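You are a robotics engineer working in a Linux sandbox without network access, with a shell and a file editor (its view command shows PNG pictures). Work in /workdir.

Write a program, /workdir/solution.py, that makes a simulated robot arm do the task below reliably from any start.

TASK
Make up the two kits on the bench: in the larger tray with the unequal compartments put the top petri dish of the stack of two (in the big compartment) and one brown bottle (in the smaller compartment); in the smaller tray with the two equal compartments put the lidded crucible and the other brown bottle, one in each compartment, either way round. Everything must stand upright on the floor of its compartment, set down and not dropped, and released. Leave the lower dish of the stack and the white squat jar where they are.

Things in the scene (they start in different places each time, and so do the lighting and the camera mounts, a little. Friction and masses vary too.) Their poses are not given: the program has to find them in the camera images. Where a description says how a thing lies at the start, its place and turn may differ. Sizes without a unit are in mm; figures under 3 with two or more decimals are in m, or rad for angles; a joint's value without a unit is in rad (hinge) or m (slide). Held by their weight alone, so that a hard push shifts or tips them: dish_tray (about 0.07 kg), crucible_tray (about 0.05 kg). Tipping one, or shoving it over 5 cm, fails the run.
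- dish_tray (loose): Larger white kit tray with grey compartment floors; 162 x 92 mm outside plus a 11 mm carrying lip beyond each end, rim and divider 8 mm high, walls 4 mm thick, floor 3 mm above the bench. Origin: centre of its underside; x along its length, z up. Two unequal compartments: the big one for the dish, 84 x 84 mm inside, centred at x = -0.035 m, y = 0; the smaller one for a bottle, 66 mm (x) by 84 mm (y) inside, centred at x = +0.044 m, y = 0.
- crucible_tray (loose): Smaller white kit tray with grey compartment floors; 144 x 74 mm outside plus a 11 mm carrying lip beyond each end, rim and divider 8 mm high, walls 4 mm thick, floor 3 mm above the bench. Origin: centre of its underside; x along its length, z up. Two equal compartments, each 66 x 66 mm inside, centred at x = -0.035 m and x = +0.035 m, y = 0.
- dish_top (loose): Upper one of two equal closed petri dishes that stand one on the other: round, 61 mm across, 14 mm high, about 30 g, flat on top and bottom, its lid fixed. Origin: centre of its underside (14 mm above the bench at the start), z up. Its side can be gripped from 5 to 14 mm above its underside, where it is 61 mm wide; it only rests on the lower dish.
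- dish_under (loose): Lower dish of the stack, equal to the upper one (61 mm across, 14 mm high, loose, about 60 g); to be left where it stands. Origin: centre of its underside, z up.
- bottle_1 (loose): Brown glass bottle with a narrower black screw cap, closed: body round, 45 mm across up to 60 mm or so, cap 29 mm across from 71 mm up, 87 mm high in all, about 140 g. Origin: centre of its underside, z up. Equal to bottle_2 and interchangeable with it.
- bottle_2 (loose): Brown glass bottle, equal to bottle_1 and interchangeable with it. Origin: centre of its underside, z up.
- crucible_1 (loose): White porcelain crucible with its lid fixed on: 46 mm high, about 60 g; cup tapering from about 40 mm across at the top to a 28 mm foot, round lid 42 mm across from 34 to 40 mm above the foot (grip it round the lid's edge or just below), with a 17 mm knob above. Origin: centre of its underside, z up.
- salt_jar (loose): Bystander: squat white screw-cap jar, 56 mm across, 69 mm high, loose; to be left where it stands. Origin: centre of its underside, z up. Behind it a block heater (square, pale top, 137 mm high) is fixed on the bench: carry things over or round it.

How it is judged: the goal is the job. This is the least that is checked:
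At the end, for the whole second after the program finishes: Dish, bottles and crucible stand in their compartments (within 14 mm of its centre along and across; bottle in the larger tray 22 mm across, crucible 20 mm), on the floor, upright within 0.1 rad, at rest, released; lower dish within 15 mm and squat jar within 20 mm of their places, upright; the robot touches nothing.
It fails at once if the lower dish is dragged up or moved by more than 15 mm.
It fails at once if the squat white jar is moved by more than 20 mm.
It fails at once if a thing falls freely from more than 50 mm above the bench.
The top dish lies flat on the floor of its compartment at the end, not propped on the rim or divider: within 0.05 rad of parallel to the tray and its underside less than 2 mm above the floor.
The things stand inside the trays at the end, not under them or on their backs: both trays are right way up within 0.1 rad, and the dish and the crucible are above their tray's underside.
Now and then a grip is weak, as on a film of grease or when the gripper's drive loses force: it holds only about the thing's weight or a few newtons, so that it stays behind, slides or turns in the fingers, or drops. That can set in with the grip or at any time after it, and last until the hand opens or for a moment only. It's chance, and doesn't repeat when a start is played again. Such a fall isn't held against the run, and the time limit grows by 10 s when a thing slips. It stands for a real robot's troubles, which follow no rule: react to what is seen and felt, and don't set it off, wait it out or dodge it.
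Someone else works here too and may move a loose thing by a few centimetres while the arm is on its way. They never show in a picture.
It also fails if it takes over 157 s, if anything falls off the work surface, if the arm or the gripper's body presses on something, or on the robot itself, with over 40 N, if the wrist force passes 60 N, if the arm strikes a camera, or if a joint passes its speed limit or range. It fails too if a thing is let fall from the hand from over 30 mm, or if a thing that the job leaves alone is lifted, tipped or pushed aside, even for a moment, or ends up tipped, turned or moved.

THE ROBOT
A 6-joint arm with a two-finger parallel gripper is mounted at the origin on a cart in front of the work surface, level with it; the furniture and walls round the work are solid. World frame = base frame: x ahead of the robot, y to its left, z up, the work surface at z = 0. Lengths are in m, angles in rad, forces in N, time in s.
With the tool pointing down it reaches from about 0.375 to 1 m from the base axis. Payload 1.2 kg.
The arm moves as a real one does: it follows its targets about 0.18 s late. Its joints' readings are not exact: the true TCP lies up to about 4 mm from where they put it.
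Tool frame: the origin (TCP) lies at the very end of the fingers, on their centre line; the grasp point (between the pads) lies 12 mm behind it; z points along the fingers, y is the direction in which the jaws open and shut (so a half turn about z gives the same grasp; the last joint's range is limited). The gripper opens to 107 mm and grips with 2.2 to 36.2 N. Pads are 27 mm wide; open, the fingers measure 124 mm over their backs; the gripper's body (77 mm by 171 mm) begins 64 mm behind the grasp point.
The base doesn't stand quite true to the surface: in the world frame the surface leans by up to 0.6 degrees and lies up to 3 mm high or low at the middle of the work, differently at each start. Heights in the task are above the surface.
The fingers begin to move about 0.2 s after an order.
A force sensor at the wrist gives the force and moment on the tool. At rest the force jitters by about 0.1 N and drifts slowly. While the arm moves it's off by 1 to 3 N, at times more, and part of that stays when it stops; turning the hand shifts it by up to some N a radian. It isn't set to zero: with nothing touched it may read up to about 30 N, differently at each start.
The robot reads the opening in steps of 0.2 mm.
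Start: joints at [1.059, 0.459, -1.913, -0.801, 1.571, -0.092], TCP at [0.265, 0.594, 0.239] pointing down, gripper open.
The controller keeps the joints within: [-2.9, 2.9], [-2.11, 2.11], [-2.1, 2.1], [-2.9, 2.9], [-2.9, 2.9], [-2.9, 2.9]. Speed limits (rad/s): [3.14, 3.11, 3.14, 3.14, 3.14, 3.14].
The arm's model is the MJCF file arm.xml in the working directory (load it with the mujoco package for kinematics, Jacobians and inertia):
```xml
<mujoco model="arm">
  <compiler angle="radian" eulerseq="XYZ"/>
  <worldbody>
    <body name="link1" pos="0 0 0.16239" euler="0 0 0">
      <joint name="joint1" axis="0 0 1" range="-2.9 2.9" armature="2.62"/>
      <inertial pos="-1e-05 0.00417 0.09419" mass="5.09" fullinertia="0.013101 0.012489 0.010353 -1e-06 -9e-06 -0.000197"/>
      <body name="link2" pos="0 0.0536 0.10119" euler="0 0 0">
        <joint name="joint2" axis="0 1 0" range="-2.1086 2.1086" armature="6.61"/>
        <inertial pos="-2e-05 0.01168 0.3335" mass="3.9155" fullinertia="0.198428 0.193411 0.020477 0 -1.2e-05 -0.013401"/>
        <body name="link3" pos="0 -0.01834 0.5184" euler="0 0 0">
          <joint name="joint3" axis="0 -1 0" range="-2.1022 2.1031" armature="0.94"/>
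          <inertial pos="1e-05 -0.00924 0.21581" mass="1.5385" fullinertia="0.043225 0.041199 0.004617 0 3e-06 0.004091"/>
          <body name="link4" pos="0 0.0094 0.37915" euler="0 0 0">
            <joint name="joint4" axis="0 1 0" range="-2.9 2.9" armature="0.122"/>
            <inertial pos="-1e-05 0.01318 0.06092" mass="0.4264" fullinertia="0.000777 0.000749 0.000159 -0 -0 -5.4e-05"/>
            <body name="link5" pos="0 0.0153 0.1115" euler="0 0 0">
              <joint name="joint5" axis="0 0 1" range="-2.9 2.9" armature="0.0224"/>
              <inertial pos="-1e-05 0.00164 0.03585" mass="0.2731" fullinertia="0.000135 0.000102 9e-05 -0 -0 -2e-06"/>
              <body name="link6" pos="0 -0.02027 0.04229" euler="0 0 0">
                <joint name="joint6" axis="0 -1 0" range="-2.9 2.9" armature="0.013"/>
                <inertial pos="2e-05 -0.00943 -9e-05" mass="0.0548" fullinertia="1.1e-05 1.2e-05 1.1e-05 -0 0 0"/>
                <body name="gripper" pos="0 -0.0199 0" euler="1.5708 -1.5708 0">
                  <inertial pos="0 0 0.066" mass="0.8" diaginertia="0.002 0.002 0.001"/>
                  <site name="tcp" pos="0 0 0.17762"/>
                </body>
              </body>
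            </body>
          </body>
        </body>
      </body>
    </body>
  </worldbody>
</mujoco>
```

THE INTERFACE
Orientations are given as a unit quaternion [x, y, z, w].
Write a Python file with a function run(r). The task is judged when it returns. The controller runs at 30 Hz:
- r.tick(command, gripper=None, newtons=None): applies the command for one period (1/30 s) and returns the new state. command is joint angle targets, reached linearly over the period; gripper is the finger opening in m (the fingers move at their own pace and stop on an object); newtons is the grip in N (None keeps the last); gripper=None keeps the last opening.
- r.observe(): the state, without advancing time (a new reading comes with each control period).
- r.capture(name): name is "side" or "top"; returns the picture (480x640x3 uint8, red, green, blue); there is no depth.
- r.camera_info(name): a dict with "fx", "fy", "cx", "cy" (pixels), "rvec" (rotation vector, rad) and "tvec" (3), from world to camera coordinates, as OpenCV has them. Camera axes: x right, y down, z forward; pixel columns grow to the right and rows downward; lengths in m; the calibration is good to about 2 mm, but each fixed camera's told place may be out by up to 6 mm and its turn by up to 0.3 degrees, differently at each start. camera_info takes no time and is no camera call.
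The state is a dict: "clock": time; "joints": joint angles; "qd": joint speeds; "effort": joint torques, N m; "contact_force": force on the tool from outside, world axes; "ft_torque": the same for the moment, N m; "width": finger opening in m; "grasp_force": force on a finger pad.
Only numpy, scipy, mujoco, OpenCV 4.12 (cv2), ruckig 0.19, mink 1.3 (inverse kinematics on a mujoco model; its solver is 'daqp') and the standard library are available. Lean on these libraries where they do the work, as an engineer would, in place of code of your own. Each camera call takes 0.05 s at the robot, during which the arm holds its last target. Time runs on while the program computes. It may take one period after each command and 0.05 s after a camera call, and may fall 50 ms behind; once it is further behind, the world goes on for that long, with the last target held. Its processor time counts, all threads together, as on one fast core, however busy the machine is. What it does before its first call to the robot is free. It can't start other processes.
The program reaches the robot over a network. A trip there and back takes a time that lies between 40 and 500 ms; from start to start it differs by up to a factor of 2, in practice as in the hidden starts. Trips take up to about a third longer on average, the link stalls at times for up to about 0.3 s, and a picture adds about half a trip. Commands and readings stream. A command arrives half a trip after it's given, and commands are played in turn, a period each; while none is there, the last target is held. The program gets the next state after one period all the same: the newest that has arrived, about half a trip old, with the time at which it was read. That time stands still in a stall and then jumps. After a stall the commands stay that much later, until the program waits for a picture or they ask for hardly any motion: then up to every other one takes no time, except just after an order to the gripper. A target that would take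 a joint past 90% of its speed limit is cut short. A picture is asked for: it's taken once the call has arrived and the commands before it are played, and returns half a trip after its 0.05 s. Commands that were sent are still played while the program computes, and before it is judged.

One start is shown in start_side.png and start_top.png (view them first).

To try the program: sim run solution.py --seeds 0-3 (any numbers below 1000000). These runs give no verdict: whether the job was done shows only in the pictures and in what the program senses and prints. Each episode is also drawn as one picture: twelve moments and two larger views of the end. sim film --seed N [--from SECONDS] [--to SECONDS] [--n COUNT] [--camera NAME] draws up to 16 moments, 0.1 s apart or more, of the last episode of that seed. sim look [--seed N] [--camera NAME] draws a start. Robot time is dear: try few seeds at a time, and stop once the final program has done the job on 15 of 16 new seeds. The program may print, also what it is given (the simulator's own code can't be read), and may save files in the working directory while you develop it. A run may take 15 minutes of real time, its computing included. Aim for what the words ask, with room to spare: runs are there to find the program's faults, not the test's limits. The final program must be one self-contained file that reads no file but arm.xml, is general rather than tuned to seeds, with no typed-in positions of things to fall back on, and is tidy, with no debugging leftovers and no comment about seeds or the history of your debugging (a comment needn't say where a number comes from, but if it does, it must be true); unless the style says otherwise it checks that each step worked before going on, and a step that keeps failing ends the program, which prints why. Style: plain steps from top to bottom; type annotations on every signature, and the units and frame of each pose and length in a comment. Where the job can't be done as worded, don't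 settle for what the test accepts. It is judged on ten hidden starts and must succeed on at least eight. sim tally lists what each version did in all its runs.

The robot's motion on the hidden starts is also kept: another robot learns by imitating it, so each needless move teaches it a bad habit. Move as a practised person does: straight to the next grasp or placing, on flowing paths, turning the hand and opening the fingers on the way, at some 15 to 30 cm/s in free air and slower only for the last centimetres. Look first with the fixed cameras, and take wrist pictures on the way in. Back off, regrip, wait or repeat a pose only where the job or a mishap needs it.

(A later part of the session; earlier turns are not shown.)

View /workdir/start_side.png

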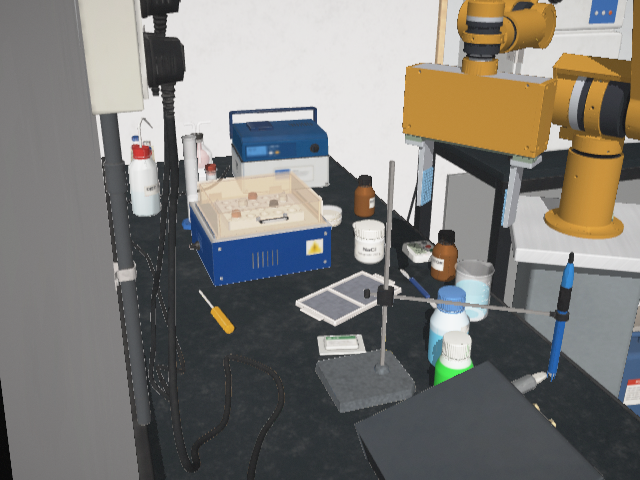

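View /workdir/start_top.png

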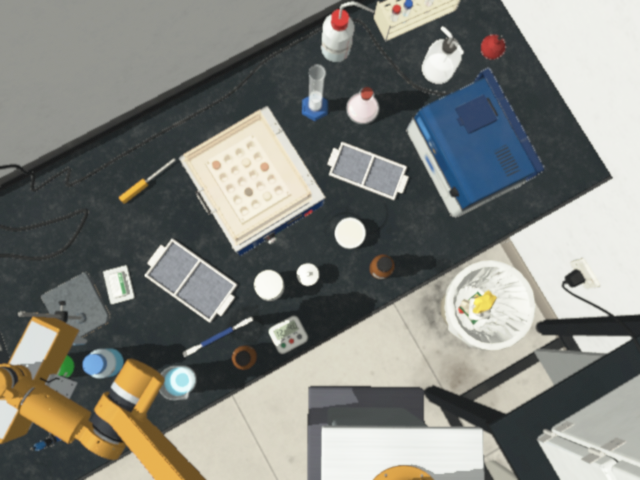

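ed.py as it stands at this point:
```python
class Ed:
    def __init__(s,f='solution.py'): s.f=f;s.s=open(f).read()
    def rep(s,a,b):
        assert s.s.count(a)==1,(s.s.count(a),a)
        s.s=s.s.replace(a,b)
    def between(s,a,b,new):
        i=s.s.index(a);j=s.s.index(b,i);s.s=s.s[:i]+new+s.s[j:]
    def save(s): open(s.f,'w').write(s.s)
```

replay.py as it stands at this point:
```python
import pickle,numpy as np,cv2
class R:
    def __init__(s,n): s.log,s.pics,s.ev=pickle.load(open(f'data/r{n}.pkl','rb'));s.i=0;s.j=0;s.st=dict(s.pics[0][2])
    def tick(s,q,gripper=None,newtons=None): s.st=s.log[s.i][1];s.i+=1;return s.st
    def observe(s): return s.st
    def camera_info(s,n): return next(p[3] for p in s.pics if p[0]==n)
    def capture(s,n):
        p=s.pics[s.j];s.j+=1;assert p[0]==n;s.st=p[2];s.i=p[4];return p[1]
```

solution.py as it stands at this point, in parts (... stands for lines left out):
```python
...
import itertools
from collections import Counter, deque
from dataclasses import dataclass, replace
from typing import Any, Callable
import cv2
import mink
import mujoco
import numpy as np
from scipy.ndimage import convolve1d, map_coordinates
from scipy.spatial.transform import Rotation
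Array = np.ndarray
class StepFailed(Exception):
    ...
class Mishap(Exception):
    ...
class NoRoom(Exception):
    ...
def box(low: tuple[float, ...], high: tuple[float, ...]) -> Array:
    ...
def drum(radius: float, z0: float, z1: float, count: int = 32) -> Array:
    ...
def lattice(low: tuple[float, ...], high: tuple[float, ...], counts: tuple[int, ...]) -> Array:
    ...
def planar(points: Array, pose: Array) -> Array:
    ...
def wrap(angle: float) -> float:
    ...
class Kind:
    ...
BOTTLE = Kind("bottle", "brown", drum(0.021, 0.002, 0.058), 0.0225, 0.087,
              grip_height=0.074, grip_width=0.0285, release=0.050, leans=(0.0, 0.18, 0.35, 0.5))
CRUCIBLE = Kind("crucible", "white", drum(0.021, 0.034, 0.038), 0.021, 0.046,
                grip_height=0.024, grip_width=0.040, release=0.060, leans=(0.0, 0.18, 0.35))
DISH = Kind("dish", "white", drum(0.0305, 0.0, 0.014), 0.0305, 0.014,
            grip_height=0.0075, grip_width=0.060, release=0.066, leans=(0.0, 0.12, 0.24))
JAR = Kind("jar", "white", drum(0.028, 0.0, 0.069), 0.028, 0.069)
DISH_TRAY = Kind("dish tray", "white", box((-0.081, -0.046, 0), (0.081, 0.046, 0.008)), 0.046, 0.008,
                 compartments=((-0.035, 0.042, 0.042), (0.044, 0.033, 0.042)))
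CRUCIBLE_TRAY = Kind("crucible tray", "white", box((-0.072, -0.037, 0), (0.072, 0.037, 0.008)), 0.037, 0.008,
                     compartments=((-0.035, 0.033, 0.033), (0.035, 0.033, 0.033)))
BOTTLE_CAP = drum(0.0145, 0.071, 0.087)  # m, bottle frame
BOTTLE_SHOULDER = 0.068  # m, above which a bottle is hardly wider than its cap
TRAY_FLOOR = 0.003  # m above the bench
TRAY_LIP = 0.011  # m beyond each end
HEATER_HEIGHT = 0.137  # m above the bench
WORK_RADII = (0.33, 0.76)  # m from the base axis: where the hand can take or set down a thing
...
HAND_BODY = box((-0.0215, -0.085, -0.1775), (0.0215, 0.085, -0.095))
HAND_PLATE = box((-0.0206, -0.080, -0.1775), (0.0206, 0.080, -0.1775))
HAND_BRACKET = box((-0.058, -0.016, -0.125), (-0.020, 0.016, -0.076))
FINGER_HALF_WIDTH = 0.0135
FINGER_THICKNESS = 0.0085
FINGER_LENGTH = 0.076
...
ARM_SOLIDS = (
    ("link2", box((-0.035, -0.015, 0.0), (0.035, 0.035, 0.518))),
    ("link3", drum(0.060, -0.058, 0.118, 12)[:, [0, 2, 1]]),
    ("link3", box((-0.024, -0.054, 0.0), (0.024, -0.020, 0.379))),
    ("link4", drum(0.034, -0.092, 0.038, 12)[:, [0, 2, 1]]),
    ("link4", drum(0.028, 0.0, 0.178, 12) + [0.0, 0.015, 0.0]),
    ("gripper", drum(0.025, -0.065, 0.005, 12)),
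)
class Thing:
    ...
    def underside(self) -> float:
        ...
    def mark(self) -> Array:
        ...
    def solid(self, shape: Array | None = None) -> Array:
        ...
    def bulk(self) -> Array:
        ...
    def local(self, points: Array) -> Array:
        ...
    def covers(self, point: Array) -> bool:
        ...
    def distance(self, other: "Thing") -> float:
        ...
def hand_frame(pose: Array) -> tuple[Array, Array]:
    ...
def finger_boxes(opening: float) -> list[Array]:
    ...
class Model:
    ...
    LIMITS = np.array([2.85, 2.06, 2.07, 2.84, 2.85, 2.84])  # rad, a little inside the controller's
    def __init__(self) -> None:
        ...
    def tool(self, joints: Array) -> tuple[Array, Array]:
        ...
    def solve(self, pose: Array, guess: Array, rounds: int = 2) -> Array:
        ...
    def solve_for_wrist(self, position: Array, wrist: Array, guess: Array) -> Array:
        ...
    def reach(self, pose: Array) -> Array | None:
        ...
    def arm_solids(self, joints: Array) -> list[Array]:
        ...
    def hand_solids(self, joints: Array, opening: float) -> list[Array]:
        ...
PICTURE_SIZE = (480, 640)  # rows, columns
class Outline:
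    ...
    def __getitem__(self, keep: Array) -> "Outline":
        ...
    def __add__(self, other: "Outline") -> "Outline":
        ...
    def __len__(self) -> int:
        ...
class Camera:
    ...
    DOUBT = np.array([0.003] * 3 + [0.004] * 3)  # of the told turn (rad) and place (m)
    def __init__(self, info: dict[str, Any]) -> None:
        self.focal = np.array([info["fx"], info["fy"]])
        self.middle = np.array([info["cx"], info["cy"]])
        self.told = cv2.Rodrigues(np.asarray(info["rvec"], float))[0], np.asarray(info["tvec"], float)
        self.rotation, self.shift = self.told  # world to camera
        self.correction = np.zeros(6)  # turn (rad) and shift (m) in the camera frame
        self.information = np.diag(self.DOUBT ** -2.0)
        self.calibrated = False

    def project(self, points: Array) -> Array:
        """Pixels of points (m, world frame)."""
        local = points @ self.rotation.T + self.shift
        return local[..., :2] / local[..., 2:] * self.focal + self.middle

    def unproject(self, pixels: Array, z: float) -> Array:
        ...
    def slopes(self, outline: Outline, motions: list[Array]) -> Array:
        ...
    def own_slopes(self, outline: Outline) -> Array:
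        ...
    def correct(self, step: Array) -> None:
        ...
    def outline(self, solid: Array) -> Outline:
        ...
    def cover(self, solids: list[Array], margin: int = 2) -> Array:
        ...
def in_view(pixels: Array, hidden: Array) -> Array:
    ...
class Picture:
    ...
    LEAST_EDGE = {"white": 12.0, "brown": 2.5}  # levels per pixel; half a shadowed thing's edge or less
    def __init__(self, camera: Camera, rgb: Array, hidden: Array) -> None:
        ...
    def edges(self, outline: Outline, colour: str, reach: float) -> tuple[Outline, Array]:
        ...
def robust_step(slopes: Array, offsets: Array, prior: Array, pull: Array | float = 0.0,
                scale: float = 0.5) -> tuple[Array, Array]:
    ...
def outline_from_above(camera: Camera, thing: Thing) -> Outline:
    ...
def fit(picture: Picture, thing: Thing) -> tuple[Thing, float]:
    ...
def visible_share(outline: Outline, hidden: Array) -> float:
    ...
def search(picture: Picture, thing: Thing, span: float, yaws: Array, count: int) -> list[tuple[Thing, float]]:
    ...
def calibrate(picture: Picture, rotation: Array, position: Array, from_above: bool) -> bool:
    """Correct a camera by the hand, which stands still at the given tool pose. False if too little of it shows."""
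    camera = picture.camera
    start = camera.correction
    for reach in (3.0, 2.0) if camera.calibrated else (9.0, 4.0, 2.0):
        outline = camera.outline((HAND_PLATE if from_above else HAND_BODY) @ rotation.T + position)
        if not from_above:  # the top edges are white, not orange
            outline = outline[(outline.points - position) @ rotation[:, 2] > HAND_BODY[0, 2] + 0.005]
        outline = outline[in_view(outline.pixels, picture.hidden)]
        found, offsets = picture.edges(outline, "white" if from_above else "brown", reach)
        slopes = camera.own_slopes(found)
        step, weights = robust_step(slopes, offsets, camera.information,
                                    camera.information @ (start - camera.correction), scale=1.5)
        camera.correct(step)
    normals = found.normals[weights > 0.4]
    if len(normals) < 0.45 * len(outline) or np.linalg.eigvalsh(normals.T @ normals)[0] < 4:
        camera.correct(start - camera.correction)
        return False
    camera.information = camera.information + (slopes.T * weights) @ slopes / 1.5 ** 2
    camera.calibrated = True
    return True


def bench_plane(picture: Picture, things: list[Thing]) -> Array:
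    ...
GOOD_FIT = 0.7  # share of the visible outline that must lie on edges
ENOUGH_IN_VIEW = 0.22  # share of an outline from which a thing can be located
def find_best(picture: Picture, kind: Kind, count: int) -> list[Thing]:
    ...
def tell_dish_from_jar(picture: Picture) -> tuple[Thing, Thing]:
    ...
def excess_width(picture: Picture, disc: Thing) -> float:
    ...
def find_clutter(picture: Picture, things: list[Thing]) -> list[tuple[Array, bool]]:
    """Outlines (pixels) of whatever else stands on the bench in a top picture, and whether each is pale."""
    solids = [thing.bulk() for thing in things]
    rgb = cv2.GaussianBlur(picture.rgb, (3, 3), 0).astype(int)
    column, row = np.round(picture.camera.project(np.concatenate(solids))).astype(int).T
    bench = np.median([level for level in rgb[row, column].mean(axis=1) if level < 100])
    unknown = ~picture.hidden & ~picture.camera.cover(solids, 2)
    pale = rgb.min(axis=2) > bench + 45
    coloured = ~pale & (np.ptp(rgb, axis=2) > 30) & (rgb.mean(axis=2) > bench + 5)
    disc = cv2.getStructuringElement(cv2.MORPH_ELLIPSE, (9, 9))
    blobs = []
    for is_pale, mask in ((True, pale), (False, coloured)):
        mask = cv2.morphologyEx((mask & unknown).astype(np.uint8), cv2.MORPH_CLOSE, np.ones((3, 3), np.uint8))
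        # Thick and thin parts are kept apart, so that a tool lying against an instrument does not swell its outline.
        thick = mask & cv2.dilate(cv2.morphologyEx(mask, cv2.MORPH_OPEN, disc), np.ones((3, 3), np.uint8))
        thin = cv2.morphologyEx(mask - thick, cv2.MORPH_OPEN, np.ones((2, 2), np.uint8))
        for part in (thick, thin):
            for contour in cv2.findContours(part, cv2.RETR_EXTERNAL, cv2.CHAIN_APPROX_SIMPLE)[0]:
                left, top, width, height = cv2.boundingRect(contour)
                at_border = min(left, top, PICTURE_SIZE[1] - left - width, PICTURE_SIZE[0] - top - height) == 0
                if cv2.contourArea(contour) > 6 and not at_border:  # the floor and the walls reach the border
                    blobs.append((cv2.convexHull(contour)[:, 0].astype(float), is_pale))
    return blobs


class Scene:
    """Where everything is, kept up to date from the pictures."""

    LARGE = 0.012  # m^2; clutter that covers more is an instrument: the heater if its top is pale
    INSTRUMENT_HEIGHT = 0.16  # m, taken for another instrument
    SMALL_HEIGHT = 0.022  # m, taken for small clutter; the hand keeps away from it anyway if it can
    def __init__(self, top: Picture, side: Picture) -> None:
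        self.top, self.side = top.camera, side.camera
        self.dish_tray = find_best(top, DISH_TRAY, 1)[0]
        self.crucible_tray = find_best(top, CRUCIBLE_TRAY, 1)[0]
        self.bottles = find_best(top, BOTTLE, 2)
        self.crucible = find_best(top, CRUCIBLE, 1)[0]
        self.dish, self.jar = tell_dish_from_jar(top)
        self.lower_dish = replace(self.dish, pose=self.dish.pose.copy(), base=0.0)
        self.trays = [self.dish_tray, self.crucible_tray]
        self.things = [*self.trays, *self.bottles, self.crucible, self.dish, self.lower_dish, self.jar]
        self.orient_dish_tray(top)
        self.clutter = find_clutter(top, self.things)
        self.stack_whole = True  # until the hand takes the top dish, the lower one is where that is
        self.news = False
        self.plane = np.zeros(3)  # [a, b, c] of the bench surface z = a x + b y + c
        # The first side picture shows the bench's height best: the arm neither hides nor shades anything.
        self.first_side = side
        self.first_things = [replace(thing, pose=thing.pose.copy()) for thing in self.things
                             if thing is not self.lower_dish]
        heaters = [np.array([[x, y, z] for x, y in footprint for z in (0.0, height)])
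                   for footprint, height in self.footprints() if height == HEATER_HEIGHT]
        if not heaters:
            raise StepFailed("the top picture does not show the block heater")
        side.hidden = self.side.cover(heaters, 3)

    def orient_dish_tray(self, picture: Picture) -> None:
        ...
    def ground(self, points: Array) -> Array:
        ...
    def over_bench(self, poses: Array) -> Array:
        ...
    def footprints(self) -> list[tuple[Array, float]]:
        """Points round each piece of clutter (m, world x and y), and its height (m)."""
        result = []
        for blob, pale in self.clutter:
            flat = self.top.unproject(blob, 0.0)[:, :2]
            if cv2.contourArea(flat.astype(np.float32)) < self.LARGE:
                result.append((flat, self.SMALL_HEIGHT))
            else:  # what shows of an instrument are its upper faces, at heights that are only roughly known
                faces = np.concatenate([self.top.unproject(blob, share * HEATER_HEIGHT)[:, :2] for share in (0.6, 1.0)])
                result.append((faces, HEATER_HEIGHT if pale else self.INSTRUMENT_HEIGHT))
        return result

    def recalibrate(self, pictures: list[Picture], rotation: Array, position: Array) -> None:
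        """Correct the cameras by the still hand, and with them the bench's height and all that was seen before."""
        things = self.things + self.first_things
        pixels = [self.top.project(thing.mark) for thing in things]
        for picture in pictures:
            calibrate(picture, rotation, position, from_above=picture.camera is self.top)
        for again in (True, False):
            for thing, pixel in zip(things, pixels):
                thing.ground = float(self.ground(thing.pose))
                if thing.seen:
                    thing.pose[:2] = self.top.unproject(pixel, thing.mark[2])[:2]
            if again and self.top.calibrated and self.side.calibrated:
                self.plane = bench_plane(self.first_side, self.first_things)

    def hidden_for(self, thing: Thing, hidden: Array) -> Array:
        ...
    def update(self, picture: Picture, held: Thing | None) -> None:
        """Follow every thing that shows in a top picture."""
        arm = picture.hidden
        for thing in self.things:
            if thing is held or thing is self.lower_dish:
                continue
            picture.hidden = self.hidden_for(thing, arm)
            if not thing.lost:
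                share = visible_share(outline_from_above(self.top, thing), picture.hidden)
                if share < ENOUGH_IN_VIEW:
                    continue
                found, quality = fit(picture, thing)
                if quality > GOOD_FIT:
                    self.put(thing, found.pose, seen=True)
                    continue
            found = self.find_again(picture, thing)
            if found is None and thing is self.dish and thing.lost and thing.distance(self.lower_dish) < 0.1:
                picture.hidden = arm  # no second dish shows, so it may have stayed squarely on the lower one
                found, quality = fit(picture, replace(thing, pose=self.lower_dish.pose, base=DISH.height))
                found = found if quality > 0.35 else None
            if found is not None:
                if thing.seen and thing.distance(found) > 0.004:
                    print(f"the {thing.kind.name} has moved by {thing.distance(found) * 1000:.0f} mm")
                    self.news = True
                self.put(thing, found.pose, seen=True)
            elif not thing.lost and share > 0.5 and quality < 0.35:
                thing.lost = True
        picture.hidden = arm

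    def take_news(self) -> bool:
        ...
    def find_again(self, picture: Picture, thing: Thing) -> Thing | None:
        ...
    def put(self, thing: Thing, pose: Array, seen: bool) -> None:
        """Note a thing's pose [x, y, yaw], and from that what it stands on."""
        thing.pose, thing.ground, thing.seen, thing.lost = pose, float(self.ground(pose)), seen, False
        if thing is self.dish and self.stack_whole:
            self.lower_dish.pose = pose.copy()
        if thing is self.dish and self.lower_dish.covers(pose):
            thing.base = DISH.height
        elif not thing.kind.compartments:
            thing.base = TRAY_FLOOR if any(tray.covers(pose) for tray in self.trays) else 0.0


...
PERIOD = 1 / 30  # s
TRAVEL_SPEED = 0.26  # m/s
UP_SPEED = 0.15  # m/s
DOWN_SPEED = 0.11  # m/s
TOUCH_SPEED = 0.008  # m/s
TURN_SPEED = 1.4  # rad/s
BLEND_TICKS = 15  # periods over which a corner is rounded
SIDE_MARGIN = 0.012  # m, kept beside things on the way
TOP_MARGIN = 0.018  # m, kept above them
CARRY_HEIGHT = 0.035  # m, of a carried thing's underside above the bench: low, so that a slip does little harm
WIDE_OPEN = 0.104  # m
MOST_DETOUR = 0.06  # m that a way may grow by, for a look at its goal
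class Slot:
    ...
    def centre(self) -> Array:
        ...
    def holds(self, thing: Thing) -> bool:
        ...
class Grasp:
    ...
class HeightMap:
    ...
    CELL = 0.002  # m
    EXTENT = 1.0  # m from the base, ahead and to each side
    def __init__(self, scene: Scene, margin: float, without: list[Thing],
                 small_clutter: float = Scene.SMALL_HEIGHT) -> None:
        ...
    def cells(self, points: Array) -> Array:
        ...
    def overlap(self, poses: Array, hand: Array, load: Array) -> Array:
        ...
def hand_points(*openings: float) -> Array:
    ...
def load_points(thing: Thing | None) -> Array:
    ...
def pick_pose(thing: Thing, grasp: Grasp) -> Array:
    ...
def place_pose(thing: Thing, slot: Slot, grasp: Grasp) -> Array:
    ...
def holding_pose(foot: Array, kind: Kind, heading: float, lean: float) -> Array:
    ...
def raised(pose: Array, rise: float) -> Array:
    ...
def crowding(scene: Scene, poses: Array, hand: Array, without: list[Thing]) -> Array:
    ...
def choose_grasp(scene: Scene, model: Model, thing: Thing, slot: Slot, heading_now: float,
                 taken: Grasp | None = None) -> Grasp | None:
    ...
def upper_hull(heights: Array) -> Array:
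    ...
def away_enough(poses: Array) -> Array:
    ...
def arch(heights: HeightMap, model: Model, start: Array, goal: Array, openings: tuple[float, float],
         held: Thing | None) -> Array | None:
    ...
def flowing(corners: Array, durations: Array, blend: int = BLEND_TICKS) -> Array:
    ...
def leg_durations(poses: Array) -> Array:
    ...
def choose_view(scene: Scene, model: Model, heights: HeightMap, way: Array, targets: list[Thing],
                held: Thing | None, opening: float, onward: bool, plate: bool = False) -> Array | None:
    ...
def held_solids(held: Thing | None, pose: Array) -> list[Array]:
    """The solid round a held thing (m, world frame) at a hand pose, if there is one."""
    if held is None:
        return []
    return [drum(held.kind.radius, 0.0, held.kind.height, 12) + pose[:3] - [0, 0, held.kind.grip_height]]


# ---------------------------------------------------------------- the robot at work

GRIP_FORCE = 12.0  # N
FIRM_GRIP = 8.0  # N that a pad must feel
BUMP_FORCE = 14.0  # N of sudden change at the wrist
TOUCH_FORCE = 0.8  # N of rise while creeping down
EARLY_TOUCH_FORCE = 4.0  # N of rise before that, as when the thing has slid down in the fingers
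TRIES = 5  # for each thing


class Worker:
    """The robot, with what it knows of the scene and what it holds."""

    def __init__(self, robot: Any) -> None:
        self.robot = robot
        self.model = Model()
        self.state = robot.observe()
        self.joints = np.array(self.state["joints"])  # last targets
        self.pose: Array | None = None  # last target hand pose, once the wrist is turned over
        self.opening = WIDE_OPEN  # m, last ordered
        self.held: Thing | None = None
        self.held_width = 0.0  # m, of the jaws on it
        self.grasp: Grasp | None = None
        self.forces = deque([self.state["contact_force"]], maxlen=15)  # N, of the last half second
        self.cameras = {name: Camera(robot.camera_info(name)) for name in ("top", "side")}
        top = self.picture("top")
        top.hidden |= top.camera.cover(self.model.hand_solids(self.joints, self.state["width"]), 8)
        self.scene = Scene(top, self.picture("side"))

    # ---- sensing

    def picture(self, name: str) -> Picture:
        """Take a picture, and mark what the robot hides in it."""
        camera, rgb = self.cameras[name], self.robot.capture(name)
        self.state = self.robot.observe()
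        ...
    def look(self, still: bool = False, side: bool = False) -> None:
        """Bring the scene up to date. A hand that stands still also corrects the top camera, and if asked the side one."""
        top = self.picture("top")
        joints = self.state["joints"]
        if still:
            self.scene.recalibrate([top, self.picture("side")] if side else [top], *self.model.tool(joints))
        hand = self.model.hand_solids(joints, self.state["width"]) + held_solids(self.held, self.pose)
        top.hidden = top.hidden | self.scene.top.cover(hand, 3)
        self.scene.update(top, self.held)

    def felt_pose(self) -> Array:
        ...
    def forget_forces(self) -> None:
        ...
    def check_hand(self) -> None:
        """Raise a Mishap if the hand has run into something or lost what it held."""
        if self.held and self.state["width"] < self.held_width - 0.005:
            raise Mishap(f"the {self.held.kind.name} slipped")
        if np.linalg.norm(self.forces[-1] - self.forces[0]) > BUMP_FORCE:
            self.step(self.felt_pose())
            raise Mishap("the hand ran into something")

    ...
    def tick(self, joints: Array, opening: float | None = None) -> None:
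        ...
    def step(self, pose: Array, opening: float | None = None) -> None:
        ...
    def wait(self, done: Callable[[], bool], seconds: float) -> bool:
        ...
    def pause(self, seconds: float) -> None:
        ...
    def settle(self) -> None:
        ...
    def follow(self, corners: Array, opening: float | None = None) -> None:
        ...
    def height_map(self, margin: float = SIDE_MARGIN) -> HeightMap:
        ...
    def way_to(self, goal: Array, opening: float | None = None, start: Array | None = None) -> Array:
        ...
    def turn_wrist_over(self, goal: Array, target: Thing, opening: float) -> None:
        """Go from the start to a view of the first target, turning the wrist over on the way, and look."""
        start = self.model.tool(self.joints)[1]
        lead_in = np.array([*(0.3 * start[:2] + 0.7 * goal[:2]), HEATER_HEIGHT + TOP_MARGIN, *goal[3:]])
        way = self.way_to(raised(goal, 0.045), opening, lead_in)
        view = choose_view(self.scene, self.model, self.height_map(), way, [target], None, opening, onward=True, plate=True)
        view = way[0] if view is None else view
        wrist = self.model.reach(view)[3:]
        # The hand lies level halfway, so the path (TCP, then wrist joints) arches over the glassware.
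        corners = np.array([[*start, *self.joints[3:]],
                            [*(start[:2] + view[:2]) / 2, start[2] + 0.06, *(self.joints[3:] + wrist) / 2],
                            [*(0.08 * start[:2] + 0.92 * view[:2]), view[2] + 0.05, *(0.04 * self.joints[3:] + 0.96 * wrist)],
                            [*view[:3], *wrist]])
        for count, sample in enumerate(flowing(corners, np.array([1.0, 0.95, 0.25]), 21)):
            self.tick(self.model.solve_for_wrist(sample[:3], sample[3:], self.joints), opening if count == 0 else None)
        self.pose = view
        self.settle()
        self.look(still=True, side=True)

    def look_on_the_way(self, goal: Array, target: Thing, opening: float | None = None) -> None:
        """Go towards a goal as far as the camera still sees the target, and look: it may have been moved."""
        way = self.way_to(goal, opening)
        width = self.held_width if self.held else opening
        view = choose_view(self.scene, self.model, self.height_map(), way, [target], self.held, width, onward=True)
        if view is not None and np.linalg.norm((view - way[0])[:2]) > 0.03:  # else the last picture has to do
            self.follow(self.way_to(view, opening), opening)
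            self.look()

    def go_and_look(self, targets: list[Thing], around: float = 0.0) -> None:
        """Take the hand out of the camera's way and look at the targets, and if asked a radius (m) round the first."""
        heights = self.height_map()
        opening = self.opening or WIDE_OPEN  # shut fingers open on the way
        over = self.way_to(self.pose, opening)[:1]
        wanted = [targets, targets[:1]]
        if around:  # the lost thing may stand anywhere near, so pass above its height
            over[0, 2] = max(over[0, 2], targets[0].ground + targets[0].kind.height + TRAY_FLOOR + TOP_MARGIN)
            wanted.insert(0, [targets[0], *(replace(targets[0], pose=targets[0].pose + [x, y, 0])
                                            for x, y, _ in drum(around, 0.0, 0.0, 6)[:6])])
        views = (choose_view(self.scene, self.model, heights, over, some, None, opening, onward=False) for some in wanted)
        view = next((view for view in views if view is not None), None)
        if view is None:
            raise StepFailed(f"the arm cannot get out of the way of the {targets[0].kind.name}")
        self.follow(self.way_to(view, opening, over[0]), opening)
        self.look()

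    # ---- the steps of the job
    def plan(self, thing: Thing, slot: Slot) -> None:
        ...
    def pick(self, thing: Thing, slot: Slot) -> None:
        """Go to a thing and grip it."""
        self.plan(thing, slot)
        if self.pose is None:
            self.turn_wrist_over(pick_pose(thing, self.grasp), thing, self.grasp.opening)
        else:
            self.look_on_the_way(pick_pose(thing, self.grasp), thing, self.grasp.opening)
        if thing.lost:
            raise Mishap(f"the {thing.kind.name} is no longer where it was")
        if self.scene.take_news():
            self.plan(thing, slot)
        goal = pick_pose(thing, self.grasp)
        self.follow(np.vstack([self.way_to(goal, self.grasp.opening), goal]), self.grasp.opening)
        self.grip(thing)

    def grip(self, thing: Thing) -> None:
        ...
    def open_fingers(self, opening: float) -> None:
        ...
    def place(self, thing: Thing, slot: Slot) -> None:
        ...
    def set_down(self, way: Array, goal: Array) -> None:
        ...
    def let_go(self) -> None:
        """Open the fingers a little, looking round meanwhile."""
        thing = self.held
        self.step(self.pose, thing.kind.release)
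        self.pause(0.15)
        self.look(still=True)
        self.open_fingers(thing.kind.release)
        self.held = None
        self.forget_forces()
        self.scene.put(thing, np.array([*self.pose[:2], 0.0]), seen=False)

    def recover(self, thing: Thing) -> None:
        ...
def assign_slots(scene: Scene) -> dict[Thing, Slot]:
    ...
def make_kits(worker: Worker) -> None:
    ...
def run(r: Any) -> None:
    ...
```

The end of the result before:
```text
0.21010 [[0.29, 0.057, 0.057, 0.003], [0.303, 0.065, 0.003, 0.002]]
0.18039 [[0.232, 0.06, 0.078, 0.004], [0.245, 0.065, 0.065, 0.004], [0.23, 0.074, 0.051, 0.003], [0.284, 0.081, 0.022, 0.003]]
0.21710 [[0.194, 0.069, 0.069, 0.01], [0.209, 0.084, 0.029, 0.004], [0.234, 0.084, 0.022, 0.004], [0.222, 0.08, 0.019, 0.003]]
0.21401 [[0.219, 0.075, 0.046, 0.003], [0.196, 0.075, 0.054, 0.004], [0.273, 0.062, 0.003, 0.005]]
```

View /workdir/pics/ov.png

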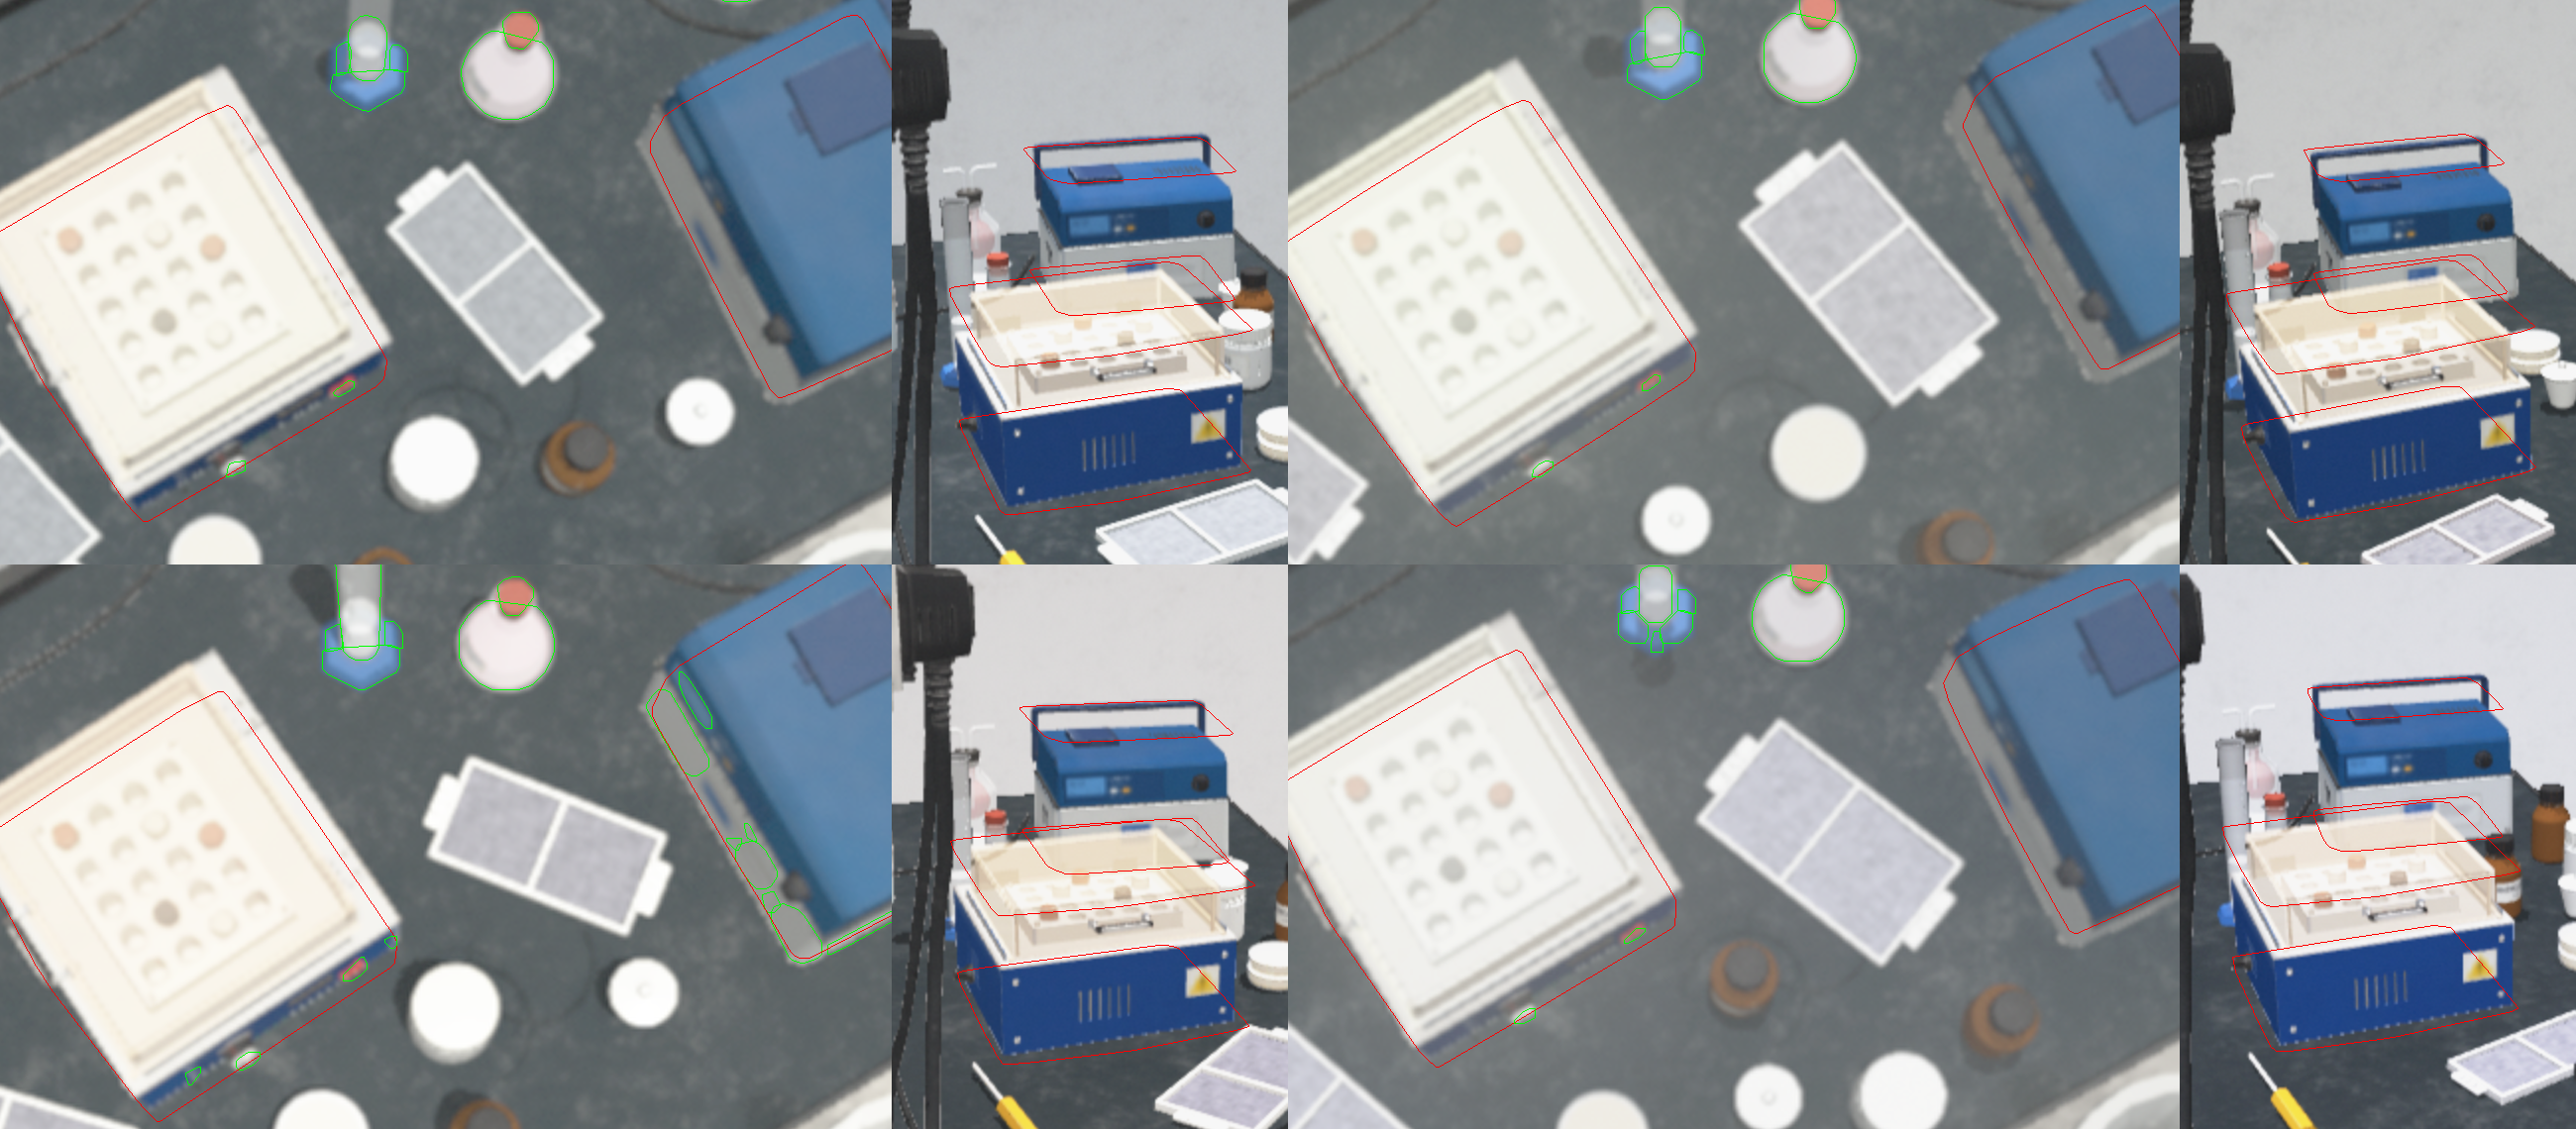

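```bash
cd /workdir; python - <<'E'
from ed import *
e=Ed()
e.rep('''                faces = np.concatenate([self.top.unproject(blob, share * HEATER_HEIGHT)[:, :2] for share in (0.6, 1.0)])
                result.append((faces, HEATER_HEIGHT if pale else self.INSTRUMENT_HEIGHT))''','''                height = HEATER_HEIGHT if pale else self.INSTRUMENT_HEIGHT
                result.append((np.concatenate([self.top.unproject(blob, z)[:, :2] for z in (0.6 * height, height)]), height))''')
e.rep("INSTRUMENT_HEIGHT = 0.16 ","INSTRUMENT_HEIGHT = 0.17 ")
e.between("        top = self.picture(\"top\")\n        top.hidden |=","    # ---- sensing",'''        top, side = self.picture("top"), self.picture("side")
        for picture in (top, side):  # far from the work and with the wrist the other way round: a first guess only
            calibrate(picture, *self.model.tool(self.joints), from_above=picture is top)
            picture.camera.doubt_again()
        top.hidden |= top.camera.cover(self.model.hand_solids(self.joints, self.state["width"]), 8)
        self.scene = Scene(top, side)

''')
e.rep('''        self.information = np.diag(self.DOUBT ** -2.0)
        self.calibrated = False
''','''        self.calibrated = False
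        self.doubt_again()

    def doubt_again(self) -> None:
        """Trust the present pose no more than the told one."""
        self.information = np.diag(self.DOUBT ** -2.0)
''')
e.rep("(3.0, 2.0) if camera.calibrated","(4.0, 2.0) if camera.calibrated")
e.rep('''        side.hidden = self.side.cover(heaters, 3)
''','''        side.hidden = self.side.cover(heaters, 3)
        self.recalibrate([])
''')
e.rep("    def recalibrate(self, pictures: list[Picture], rotation: Array, position: Array) -> None:\n        \"\"\"Correct the cameras by the still hand, and with them the bench's height and all that was seen before.\"\"\"","    def recalibrate(self, pictures: list[Picture], *tool: Array) -> None:\n        \"\"\"Correct the cameras by the still hand at a tool pose, then the bench's height and all that was seen.\"\"\"")
e.rep("calibrate(picture, rotation, position, from_above=picture.camera is self.top)","calibrate(picture, *tool, from_above=picture.camera is self.top)")
e.rep("None, opening, onward=True, plate=True)","None, opening, onward=True,\n                           plate=not self.scene.top.calibrated)")
e.rep("        self.look(still=True, side=True)\n","        self.look(still=True)\n")
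e.rep("raised(goal, 0.045), opening, lead_in)","raised(goal, 0.015), opening, lead_in)")
# freshness
e.rep("        arm = picture.hidden\n","        arm = picture.hidden\n        self.just_seen.clear()\n")
e.rep("        if thing is self.dish and self.stack_whole:","        if seen:\n            self.just_seen.add(thing)\n        if thing is self.dish and self.stack_whole:")
e.rep("        self.news = False\n","        self.news = False  # whether something was seen to move\n        self.just_seen: set[Thing] = set()  # in the last picture\n")
e.rep('''        if view is not None and np.linalg.norm((view - way[0])[:2]) > 0.03:  # else the last picture has to do
            self.follow(self.way_to(view, opening), opening)
            self.look()
''','''        if view is None or (target in self.scene.just_seen and np.linalg.norm((view - way[0])[:2]) < 0.06):
            return  # no picture would tell much more than the last
        self.follow(self.way_to(view, opening), opening)
        self.look()
''')
e.between("        if self.pose is None:\n            self.turn_wrist_over","        self.grip(thing)",'''        clear = thing.kind.height - thing.kind.grip_height + TOP_MARGIN  # m; the fingers come straight down from here
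        approach = self.turn_wrist_over if self.pose is None else self.look_on_the_way
        approach(raised(pick_pose(thing, self.grasp), clear), thing, self.grasp.opening)
        if thing.lost:
            raise Mishap(f"the {thing.kind.name} is no longer where it was")
        if self.scene.take_news():
            self.plan(thing, slot)
        goal = pick_pose(thing, self.grasp)
        self.follow(np.vstack([self.way_to(raised(goal, clear), self.grasp.opening), goal]), self.grasp.opening)
''')
e.rep('''        if np.linalg.norm(self.forces[-1] - self.forces[0]) > BUMP_FORCE:
            self.step(self.felt_pose())
''','''        push = self.forces[-1] - self.forces[0]
        if np.linalg.norm(push) > BUMP_FORCE:
            felt = self.felt_pose()
            for pose in flowing(np.array([felt, felt + [*(0.015 * push / np.linalg.norm(push)), 0, 0]]), np.array([0.15]), 5):
                self.step(pose)  # give way to it
''')
e.rep('''over[0]), opening)
        self.look()''','''over[0]), opening)
        self.look()
        self.forces.append(self.state["contact_force"])
        self.check_hand()''')
e.rep("BUMP_FORCE = 14.0","BUMP_FORCE = 10.0")
e.save()
E
cat > t13.py <<'E'
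import glob
from replay import *
import solution as S
np.set_printoptions(precision=2,suppress=True,linewidth=200)
for f in sorted(glob.glob('data/r*.pkl')):
    n=f[6:-4];r=R(n);w=S.Worker(r);sc=w.scene;out=[]
    F=np.array([l[1]['contact_force'] for l in r.log]);d=np.linalg.norm(F[14:]-F[:-14],axis=1);free=np.array([abs(F[i+14,2]-F[i,2])<3.5 for i in range(len(d))])
    pl=[e[1] for e in r.ev if e[1].startswith('plane')][0];pl=np.array(pl[pl.index('[')+1:pl.index(']')].split(),float)
    zz=(sc.ground(sc.dish.pose)*1e3-pl@[*sc.dish.pose[:2],1])
    for th,sl in S.assign_slots(sc).items():
        g=S.choose_grasp(sc,w.model,th,sl,.4);out.append(g and (round(g.cost,1),round(g.pick_heading,1).item(),round(g.place_heading,1).item(),g.lean));sc.put(th,np.append(sl.centre()[:2],0),False) if th is not sc.dish else 0
    print(n,sc.top.calibrated,sc.side.calibrated,round(zz,1),d[free].max().round(1),out)
E
python t13.py
```

```text
0.17705 True True -1.5 3.8 [(0.1, 0.4, 0.4, 0.0), (0.5, -0.3, -0.2, 0.18), (0.9, 1.0, 0.2, 0.0), (1.0, 0.6, 1.6, 0.0)]
0.18039 True True -1.0 5.8 [(0.3, 0.4, 0.4, 0.18), (0.3, 0.4, 0.4, 0.18), (1.5, 2.0, 1.1, 0.0), (3.1, 3.2, 3.0, -0.24)]
0.18388 True True -0.8 5.2 [(0.9, 0.4, 0.6, 0.0), (0.2, 0.4, 0.4, 0.18), (1.6, 0.9, 1.4, 0.35), (1.0, 0.2, 0.2, 0.12)]
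0.19393 True True -2.4 3.9 [(0.3, 0.0, 0.0, 0.0), (0.1, 0.4, 0.3, 0.0), (1.7, -0.2, -1.2, 0.18), (0.4, 0.2, 0.1, 0.0)]
0.19608 True True -3.0 3.9 [(0.1, 0.4, 0.4, 0.0), (0.6, -0.3, -0.5, 0.18), (1.5, 0.0, 0.0, 0.0), (1.5, -0.2, -0.2, 0.24)]
0.20138 True True -1.8 4.2 [(0.1, 0.5, 0.6, 0.0), (0.5, 0.9, 0.9, 0.18), (1.5, 0.4, 1.6, 0.18), (1.0, 0.4, 0.2, 0.12)]
0.20369 True True -2.1 4.5 [(0.1, 0.4, 0.4, 0.0), (0.1, 0.3, 0.4, 0.0), (0.5, 0.1, 0.2, 0.0), (2.1, 0.4, 1.8, 0.24)]
0.20431 True True -0.7 4.4 [(0.3, 0.4, 0.4, 0.18), (0.1, 0.4, 0.3, 0.0), (0.8, 0.6, 1.2, 0.0), (8.3, 1.1, 2.1, 0.24)]
0.20558 True True -0.1 4.2 [(0.7, -0.6, -0.5, 0.0), (0.3, -0.1, -0.3, 0.0), (1.2, 1.2, 1.4, 0.0), (1.6, 0.4, 0.4, 0.24)]
0.20668 True True -2.0 5.4 [(0.1, 0.5, 0.6, 0.0), (0.4, 0.1, -0.5, 0.0), (1.1, 0.1, 1.4, 0.0), (0.9, 0.6, 1.5, 0.0)]
0.20751 True True -1.6 4.0 [(0.3, 0.0, 0.0, 0.0), (0.3, 0.4, 0.1, 0.18), (0.7, 0.4, 0.4, 0.35), (0.9, 0.6, 1.4, 0.0)]
0.20997 True True -2.7 4.3 [(0.1, 0.4, 0.4, 0.0), (0.2, 0.3, 0.3, 0.18), (1.0, 1.3, 1.6, 0.0), (1.4, 0.2, 0.2, 0.24)]
0.21010 True True -1.2 3.6 [(0.3, 0.4, 0.5, 0.18), (0.5, -0.2, -0.3, 0.18), (2.4, -0.0, -0.6, 0.18), (1.4, 0.2, -1.7, 0.0)]
0.21035 True True -3.5 5.3 [(0.3, 0.8, 0.8, 0.18), (0.6, -0.3, -0.5, 0.18), (1.0, 0.4, 1.7, 0.0), (2.4, 0.1, -0.4, 0.12)]
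0.21401 True True -1.0 9.7 [(0.1, 0.3, 0.4, 0.0), (0.5, 1.1, 1.2, 0.0), (0.7, 0.4, 0.4, 0.35), (1.0, 0.2, -0.0, 0.12)]
0.21520 True True -2.2 3.9 [(0.3, 0.5, 0.6, 0.18), (0.7, 0.4, -0.1, 0.18), (0.6, 1.1, 1.0, 0.0), (1.4, -1.5, -1.7, 0.0)]
0.21672 True True -1.8 3.5 [(0.3, -0.0, 0.0, 0.0), (0.1, 0.4, 0.3, 0.0), (1.0, 1.5, 1.6, 0.0), (1.8, 0.4, 1.9, 0.12)]
0.21710 True True -2.7 5.0 [(0.1, 0.5, 0.6, 0.0), (0.2, 0.7, 0.7, 0.0), (0.7, -0.1, 0.3, 0.35), (1.6, 0.0, 0.2, 0.24)]
```

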